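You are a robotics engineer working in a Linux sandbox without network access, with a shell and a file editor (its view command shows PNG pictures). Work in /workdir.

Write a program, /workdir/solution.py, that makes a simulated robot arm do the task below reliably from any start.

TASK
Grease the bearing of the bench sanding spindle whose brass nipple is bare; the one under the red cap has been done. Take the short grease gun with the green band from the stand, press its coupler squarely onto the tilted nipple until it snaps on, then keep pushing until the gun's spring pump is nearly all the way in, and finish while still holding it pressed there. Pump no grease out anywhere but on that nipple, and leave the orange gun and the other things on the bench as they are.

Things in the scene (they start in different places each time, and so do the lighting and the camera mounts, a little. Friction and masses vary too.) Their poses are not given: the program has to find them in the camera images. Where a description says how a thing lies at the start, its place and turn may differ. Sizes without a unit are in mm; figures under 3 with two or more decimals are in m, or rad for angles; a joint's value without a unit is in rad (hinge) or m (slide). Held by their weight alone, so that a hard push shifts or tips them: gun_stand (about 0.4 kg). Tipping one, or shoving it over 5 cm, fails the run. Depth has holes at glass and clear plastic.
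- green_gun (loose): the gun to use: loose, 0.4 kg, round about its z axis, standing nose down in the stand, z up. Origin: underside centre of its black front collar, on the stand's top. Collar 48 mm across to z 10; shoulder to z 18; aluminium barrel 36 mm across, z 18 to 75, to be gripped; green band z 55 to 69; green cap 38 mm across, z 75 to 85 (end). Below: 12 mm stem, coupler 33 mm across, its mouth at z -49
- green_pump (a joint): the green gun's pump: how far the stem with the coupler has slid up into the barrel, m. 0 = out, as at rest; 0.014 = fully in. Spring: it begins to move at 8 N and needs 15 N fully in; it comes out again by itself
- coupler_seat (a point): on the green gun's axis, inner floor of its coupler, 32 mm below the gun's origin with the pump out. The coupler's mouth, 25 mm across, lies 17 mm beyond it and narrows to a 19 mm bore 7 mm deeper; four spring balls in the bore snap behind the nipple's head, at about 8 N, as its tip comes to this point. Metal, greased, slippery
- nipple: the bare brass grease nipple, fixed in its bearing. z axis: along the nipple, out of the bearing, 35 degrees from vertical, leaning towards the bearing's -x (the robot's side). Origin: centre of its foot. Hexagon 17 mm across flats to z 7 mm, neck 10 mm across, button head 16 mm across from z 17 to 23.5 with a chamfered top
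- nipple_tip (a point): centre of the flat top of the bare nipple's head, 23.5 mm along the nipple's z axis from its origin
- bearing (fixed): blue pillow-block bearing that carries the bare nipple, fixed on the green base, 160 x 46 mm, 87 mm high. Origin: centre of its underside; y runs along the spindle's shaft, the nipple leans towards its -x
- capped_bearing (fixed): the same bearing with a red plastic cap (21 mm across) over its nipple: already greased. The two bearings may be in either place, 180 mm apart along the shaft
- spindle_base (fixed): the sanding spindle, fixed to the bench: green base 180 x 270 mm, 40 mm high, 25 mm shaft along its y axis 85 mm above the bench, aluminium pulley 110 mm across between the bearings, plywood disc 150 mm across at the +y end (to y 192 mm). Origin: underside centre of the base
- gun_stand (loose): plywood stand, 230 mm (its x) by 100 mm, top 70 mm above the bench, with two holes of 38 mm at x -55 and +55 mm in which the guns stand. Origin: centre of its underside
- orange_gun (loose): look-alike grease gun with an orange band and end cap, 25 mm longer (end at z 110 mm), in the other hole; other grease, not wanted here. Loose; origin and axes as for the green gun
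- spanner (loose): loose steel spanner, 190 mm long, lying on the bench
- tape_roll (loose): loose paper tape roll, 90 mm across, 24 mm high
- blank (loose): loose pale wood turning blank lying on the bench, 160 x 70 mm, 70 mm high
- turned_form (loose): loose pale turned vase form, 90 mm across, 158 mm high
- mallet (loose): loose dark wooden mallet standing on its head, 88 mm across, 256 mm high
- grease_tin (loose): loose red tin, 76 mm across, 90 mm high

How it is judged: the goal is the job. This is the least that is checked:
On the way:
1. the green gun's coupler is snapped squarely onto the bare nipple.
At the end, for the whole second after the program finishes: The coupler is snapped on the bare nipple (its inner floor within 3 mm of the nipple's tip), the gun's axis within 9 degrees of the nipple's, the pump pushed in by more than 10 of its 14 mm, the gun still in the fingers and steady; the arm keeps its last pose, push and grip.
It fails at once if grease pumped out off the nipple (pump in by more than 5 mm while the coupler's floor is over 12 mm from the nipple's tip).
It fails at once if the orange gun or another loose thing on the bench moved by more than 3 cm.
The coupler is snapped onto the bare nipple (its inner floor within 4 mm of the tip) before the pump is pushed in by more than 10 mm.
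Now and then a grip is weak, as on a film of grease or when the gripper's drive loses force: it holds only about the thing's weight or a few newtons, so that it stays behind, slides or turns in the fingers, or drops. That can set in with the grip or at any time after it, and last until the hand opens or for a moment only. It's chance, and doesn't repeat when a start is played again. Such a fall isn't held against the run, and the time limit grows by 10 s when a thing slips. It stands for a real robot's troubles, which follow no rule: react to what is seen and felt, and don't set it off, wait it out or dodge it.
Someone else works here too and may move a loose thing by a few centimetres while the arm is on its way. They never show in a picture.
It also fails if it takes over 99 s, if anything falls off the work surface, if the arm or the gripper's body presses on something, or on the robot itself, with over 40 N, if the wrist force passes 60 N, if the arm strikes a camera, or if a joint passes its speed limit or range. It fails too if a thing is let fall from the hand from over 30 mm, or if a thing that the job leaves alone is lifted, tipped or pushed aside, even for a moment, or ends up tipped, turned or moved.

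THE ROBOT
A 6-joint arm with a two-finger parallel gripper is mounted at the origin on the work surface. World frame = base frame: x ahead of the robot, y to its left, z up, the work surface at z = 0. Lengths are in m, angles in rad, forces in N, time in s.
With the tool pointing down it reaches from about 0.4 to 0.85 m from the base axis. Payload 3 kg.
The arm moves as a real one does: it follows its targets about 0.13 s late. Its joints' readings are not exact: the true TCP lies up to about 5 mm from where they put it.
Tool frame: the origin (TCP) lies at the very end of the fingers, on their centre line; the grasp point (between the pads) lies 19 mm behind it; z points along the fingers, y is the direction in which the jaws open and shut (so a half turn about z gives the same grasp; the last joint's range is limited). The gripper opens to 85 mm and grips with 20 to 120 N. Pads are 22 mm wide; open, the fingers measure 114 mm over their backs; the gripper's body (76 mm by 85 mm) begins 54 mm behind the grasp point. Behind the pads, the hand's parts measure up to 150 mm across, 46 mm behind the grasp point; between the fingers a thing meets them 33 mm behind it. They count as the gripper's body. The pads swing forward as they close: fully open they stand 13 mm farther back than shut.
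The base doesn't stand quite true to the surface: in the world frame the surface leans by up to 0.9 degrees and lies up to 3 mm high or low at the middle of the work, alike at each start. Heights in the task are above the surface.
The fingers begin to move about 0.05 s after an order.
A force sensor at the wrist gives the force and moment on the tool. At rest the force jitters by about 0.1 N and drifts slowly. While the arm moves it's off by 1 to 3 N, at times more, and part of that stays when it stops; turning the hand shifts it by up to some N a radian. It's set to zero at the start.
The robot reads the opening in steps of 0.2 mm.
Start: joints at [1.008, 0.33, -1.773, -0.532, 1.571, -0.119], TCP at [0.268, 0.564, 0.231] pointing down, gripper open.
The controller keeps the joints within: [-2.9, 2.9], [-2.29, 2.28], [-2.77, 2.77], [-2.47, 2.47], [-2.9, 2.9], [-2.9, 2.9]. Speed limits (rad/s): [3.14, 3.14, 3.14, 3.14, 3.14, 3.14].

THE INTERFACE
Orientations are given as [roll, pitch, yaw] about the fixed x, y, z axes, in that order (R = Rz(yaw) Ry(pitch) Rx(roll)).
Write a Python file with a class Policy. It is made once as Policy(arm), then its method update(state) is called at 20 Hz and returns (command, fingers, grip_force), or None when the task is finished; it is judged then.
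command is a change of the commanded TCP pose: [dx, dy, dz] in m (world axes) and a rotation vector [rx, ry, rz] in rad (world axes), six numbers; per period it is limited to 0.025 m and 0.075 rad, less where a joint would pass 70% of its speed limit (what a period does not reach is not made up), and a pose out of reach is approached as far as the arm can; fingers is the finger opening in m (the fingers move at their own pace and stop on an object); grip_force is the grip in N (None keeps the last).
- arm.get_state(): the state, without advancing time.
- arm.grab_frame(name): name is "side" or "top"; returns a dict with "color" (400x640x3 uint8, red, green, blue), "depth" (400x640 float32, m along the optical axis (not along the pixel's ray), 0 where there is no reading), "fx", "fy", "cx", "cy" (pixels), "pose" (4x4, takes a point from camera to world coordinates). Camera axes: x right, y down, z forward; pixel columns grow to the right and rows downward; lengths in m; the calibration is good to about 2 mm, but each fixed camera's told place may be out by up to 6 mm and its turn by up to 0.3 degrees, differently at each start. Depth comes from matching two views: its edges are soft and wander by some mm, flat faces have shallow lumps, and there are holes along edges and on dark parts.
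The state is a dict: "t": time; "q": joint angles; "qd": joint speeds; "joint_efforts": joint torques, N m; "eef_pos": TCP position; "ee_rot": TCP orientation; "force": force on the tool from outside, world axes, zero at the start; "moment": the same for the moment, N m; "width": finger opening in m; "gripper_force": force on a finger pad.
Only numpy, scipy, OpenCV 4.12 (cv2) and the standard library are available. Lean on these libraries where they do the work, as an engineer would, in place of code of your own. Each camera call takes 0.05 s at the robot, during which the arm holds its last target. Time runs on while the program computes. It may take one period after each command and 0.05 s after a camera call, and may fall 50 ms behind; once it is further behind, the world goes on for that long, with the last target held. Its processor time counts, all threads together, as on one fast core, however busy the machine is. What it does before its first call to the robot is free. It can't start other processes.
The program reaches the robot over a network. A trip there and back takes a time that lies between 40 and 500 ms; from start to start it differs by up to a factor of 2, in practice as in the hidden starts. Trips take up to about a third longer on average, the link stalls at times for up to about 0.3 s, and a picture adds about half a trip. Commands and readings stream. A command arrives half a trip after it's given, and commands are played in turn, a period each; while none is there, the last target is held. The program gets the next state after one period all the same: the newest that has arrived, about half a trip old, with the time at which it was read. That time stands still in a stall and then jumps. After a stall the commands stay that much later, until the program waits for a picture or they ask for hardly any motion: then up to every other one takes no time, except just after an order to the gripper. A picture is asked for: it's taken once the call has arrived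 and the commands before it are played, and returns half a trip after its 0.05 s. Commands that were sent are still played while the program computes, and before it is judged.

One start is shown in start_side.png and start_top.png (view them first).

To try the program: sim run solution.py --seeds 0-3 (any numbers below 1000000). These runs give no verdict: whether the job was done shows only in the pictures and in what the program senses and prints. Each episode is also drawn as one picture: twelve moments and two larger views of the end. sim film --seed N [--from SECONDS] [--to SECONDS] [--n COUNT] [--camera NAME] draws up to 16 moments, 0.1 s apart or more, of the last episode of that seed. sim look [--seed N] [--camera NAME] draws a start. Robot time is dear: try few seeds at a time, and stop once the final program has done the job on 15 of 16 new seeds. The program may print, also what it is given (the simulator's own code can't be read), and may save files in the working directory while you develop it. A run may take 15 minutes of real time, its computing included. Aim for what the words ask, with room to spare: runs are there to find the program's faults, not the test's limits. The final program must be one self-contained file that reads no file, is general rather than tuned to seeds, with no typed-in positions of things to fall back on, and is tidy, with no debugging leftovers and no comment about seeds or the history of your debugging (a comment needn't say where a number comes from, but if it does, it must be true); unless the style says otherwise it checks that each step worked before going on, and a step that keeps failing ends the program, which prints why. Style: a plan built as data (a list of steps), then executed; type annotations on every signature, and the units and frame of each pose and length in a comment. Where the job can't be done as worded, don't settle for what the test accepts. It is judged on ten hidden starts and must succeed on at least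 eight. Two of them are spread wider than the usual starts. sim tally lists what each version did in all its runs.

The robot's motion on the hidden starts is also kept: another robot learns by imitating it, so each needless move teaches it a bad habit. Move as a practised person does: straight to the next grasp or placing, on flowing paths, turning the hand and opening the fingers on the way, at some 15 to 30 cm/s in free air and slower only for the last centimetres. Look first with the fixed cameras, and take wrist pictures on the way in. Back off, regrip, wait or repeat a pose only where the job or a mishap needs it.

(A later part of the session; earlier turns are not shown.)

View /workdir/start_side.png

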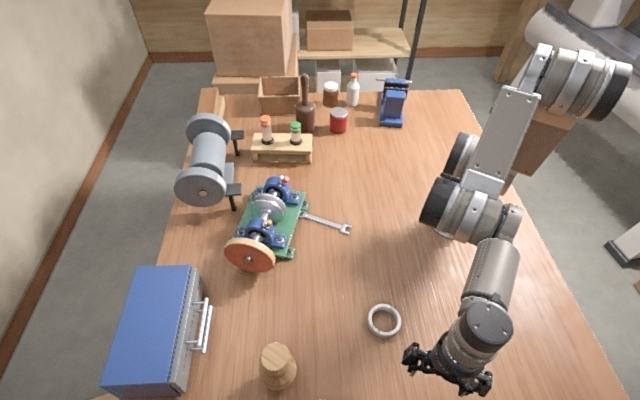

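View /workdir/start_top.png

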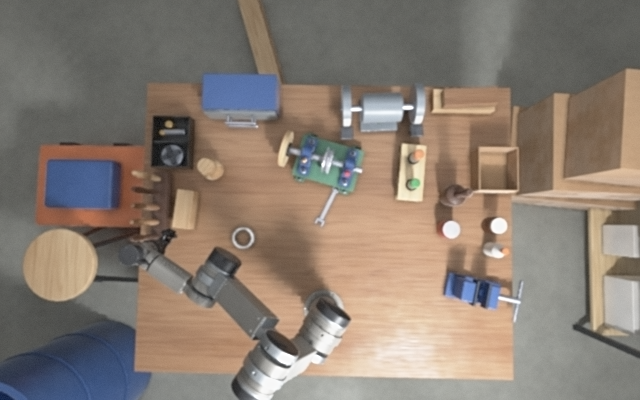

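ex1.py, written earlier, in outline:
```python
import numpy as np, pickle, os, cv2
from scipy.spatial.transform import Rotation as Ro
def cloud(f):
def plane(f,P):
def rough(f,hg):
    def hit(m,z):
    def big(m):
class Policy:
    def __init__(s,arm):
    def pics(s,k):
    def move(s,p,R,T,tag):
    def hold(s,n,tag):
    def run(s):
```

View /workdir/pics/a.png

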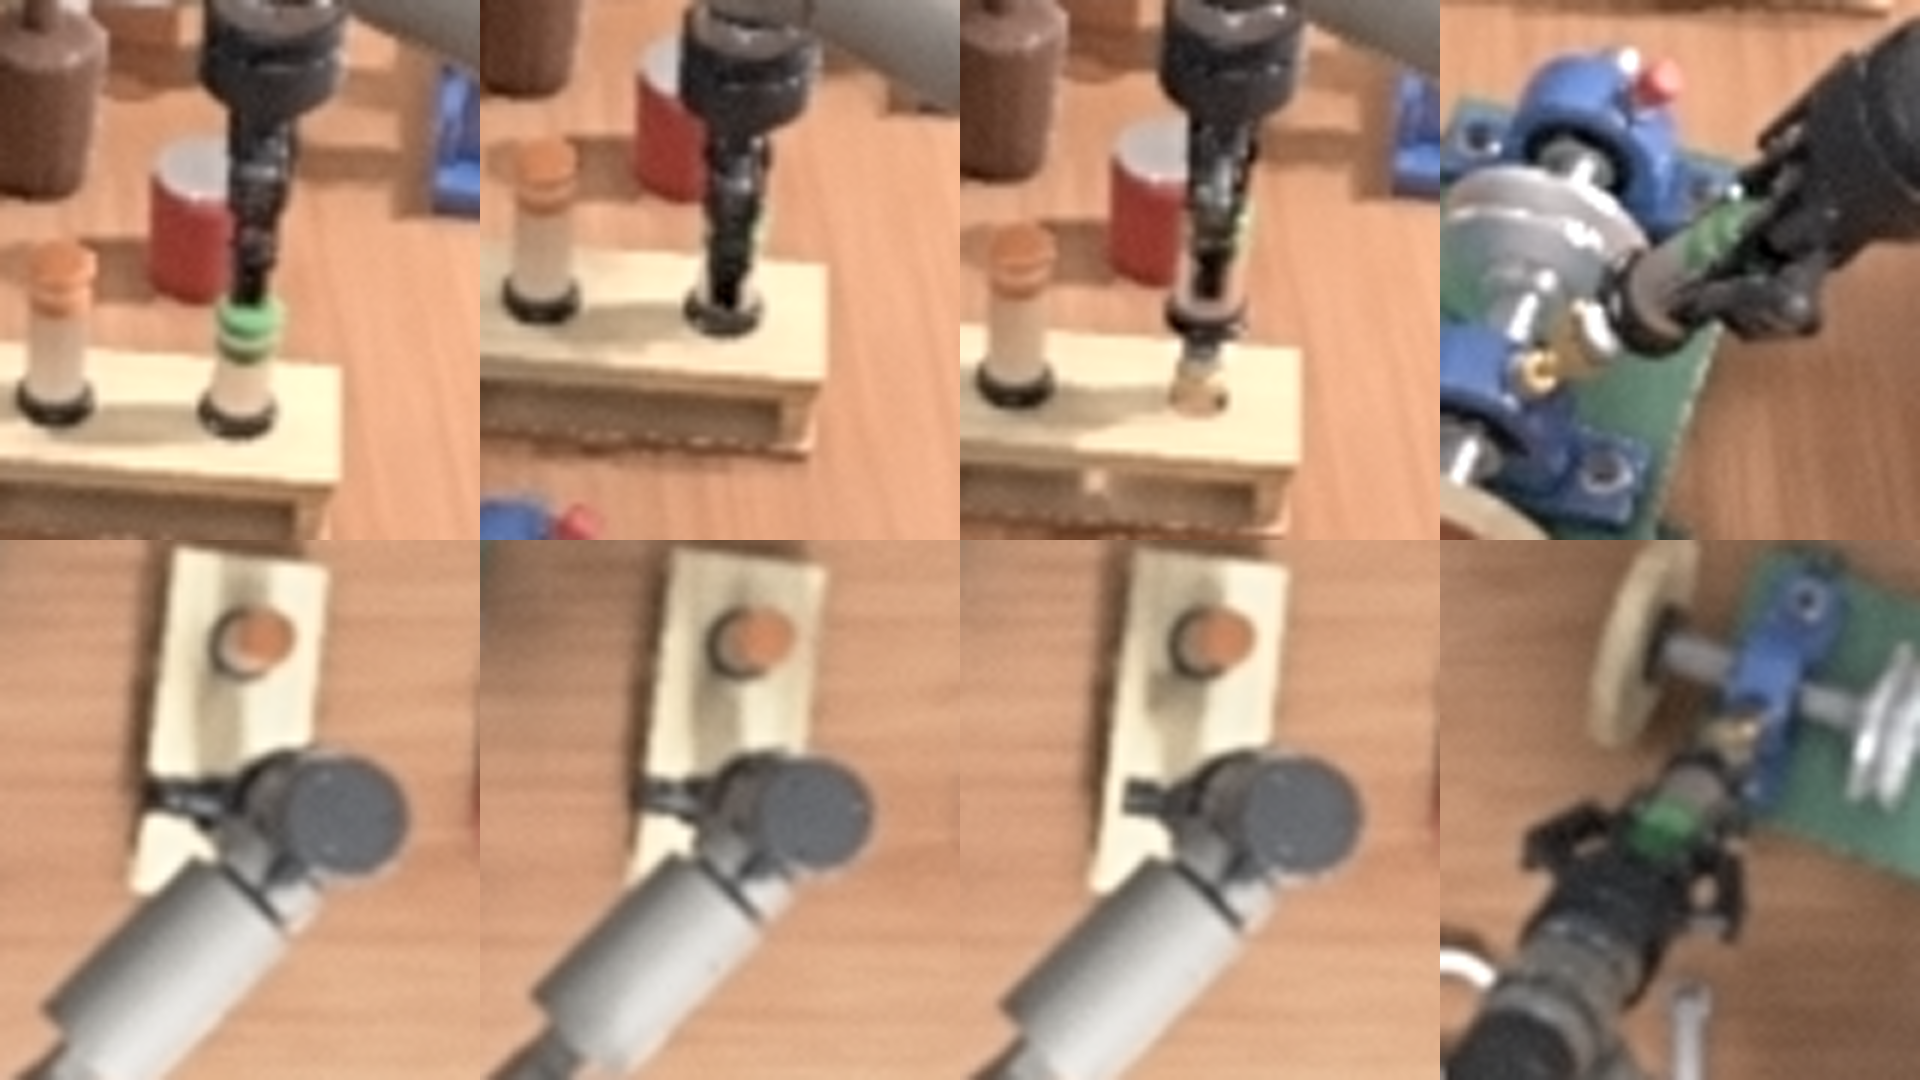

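```bash
cd /workdir; cat > kin.py <<'E'
from ex1 import *
from scipy.optimize import least_squares
fr,log=pickle.load(open('data/e0.pkl','rb'))
Q=np.array([l[4]['q'] for l in log]);P=np.array([l[4]['eef_pos'] for l in log]);R=Ro.from_euler('xyz',[l[4]['ee_rot'] for l in log])
import itertools
# orientation
best=[]
for s2,s3,s4,s5,s6 in itertools.product([1,-1],repeat=5):
  for a5,a6 in itertools.permutations('xyz',2):
    M=Ro.from_euler('z',Q[:,:1])*Ro.from_euler('y',(s2*Q[:,1]+s3*Q[:,2]+s4*Q[:,3])[:,None])*Ro.from_euler(a5,s5*Q[:,4:5])*Ro.from_euler(a6,s6*Q[:,5:6])
    D=M.inv()*R;e=(D*D[0].inv()).magnitude().max();best.append((e,s2,s3,s4,s5,s6,a5,a6,D[0].as_matrix().round(2).tolist()))
best.sort();print(*best[:3],sep='\n')
e,s2,s3,s4,s5,s6,a5,a6,_=best[0]
R1=Ro.from_euler('z',Q[:,:1]);R2=R1*Ro.from_euler('y',s2*Q[:,1:2]);R3=R2*Ro.from_euler('y',s3*Q[:,2:3]);R4=R3*Ro.from_euler('y',s4*Q[:,3:4])
A=np.stack([np.tile([0,0,1.],(len(Q),1)),R1.apply([1,0,0]),R1.apply([0,1,0])]+[r.apply(v) for r in(R2,R3,R4) for v in([1,0,0],[0,0,1])]+[R.apply([0,0,1])],-1)
c=np.linalg.lstsq(A.reshape(-1,A.shape[-1]),P.ravel(),rcond=None)[0];print(c,np.abs(A@c-P).max())
rows=[]
for k in ['pre','hover']:
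  row=[]
  for j in (0,1):
    f=fr[k][j];st=fr[k][2];Pc,_=cloud(f);L=(Pc[f['depth']>0]-st['eef_pos'])@Ro.from_euler('xyz',st['ee_rot']).as_matrix();col=f['color'][f['depth']>0][:,::-1]
    m=(abs(L[:,0])<.07)&(abs(L[:,1])<.09)
    for ax in(0,1):
      im=np.full((900,400,3),(255,200,200),'u1')
      for z in np.arange(-.45,.15,.05): cv2.line(im,(0,int(700+z*1500)),(400,int(700+z*1500)),(255,255,255),1)
      cv2.line(im,(200,0),(200,900),(255,255,255),1)
      for p,cc in zip(L[m],col[m]): cv2.circle(im,(int(200+p[ax]*1500),int(700+p[2]*1500)),1,cc.tolist(),-1)
      row.append(im)
  rows.append(np.hstack(row))
cv2.imwrite('pics/a.png',np.vstack(rows))
f=fr['pre'][0];d=f['depth'][20:190,300:420];h=cv2.applyColorMap(np.clip((d-.9)/.6*255,0,255).astype('u1'),cv2.COLORMAP_TURBO);h[d==0]=0
cv2.imwrite('pics/b.png',cv2.resize(np.hstack([(255*(f['color'][20:190,300:420,::-1]/255)**.6).astype('u1'),h]),None,fx=7,fy=7,interpolation=cv2.INTER_CUBIC))
E
python3 kin.py
```

View /workdir/pics/a.png

View /workdir/pics/b.png

```text
(np.float64(1.0778315928076987e-15), 1, -1, 1, 1, -1, 'z', 'y', [[0.0, -1.0, -0.0], [-0.0, 0.0, -1.0], [1.0, 0.0, -0.0]])
(np.float64(0.6026308885419074), 1, -1, 1, -1, -1, 'y', 'z', [[1.0, -0.0, -0.0], [0.0, -1.0, 0.0], [-0.0, -0.0, -1.0]])
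(np.float64(0.6026308885419075), 1, -1, 1, 1, 1, 'y', 'z', [[-1.0, -0.0, -0.0], [0.0, -1.0, 0.0], [-0.0, 0.0, 1.0]])
[ 0.2755  0.      0.0742  0.      0.3619 -0.      0.3148 -0.      0.232   0.2269] 6.661338147750939e-16
```

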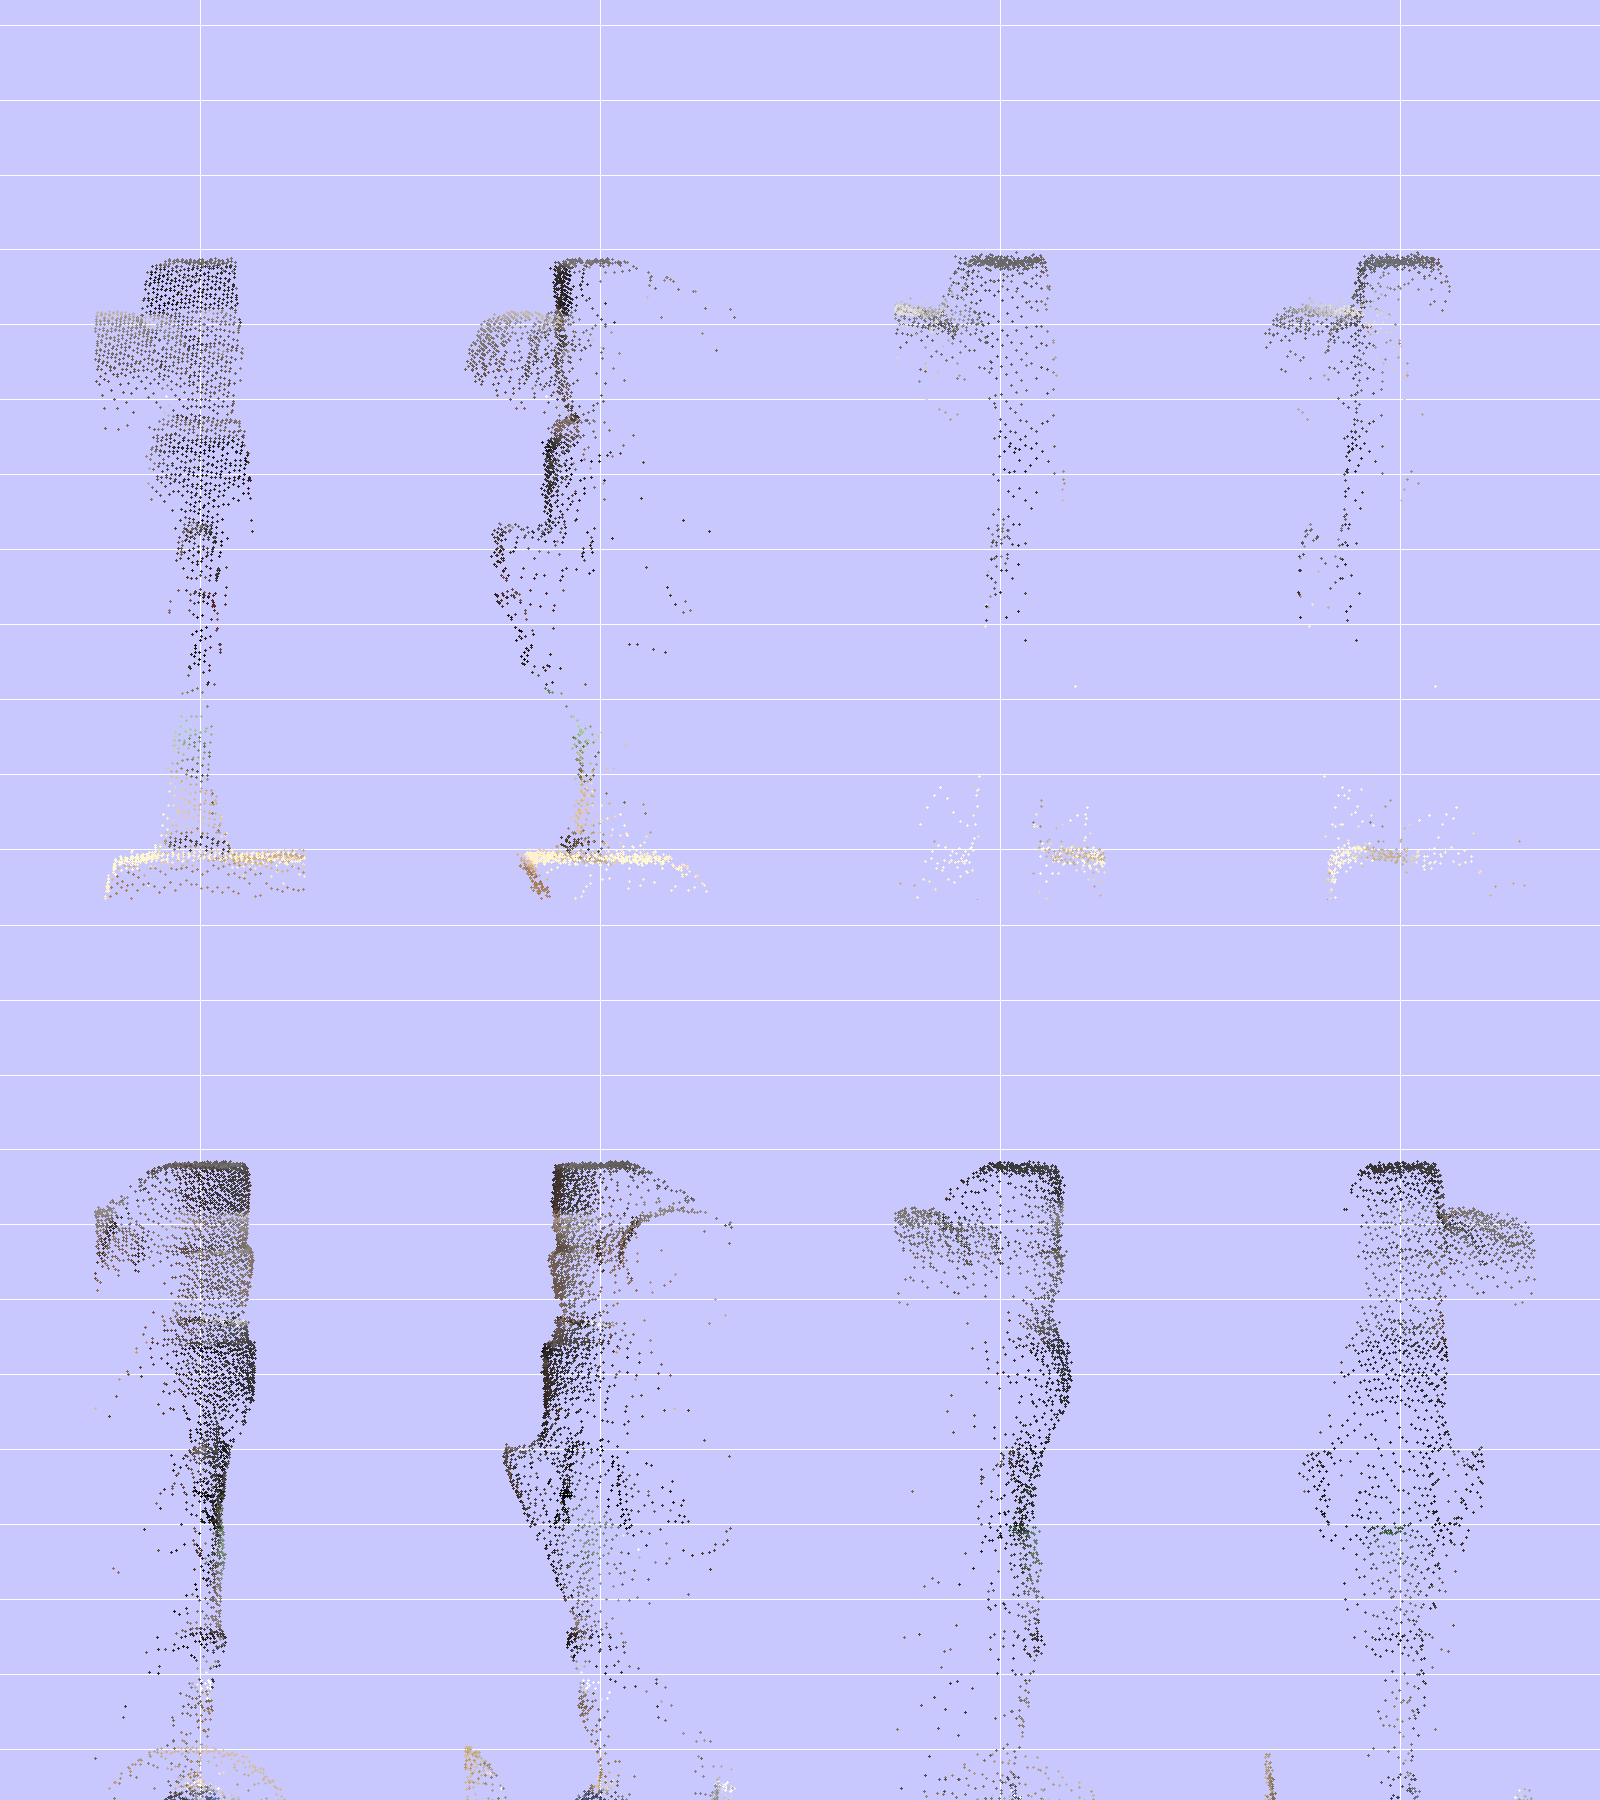

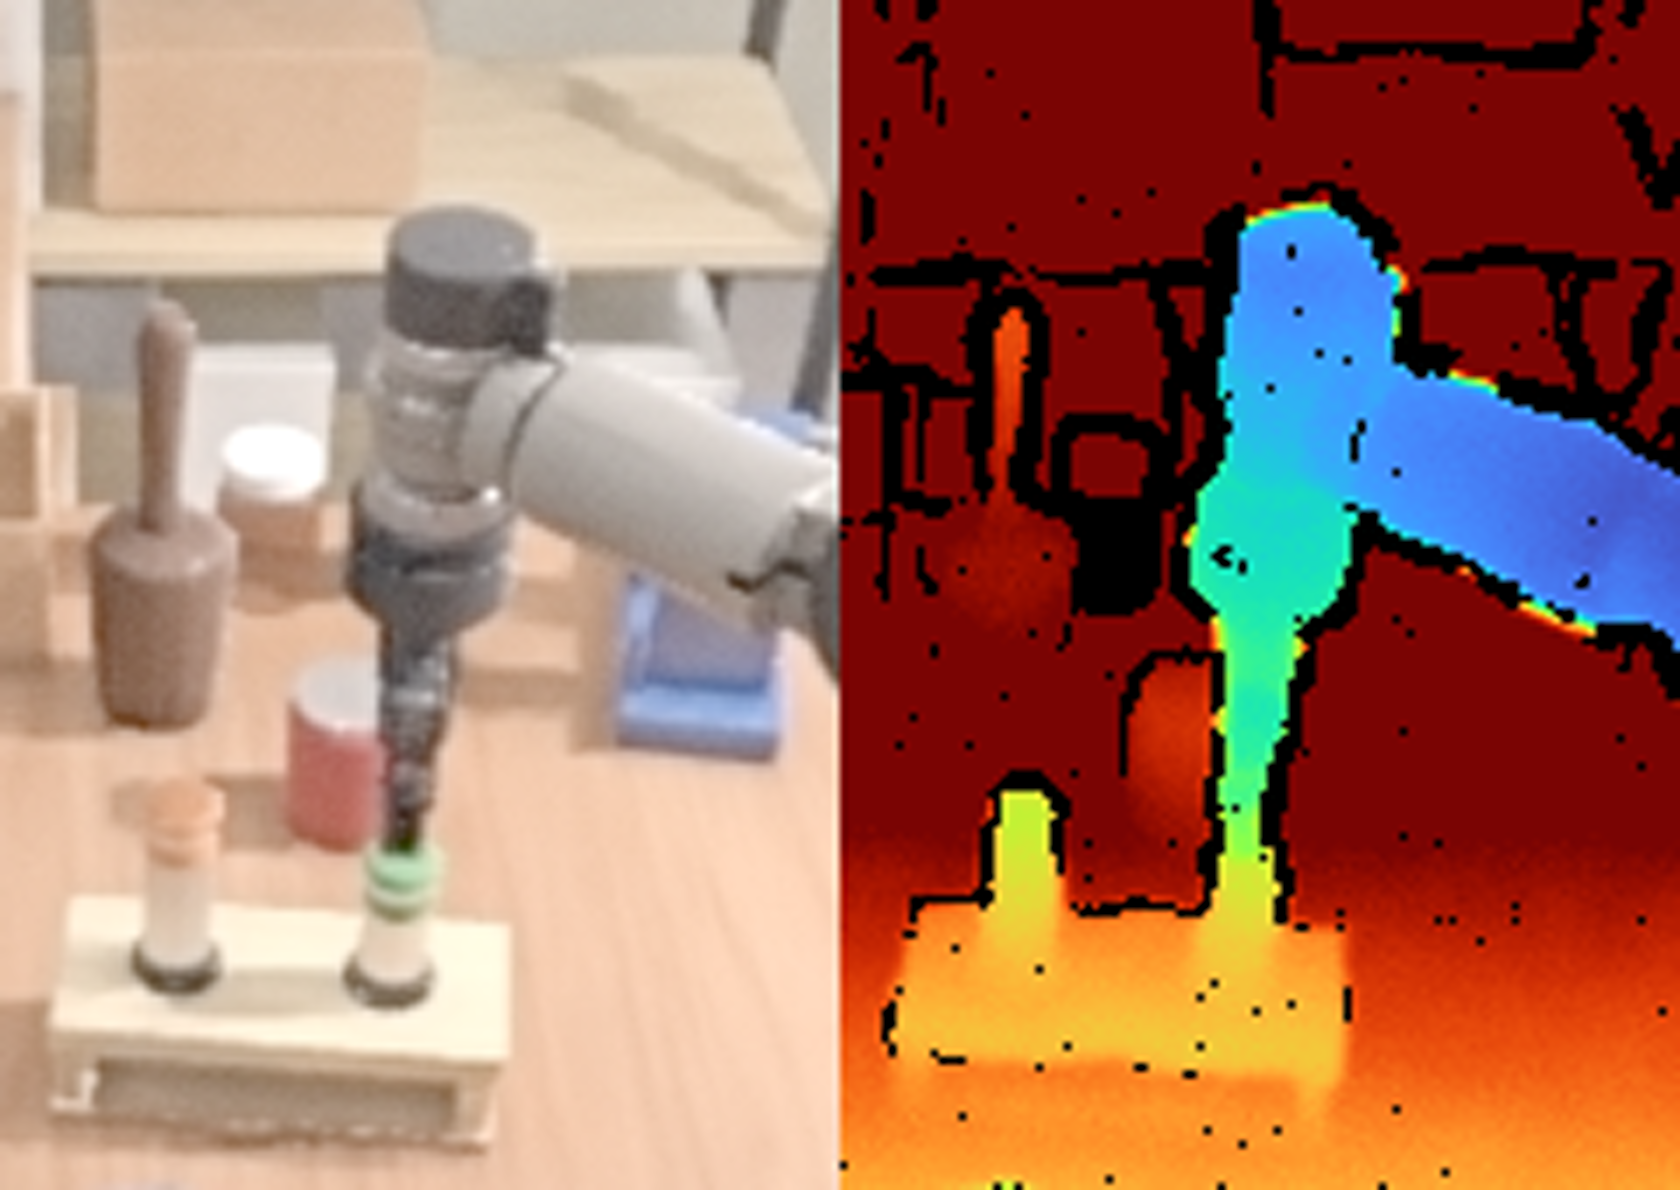

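```bash
cd /workdir; sim look --seed 4 --camera top; for s in $(seq 5 33); do sim look --seed $s --camera top >/dev/null; done; ls pics | head -50
```

```text
picture: /workdir/pics/look_2.png
a.png
b.png
film_5_0.png
look_10.png
look_11.png
look_12.png
look_13.png
look_14.png
look_15.png
look_16.png
look_17.png
look_18.png
look_19.png
look_2.png
look_20.png
look_21.png
look_22.png
look_23.png
look_24.png
look_25.png
look_26.png
look_27.png
look_28.png
look_29.png
look_3.png
look_30.png
look_31.png
look_4.png
look_5.png
look_6.png
look_7.png
look_8.png
look_9.png
part_0_0.png
```

```bash
cd /workdir; python3 -c "
import cv2,numpy as np
ims=[]
for i in range(2,32):
    im=cv2.imread(f'pics/look_{i}.png');c=im[70:340,160:520].copy();cv2.putText(c,str(i+2),(5,260),0,.8,(0,255,255),2);ims.append(c)
print(im.shape)
cv2.imwrite('pics/a.png',np.vstack([np.hstack(ims[i:i+5]) for i in range(0,30,5)]))"
```

View /workdir/pics/a.png

```text
(400, 640, 3)
```

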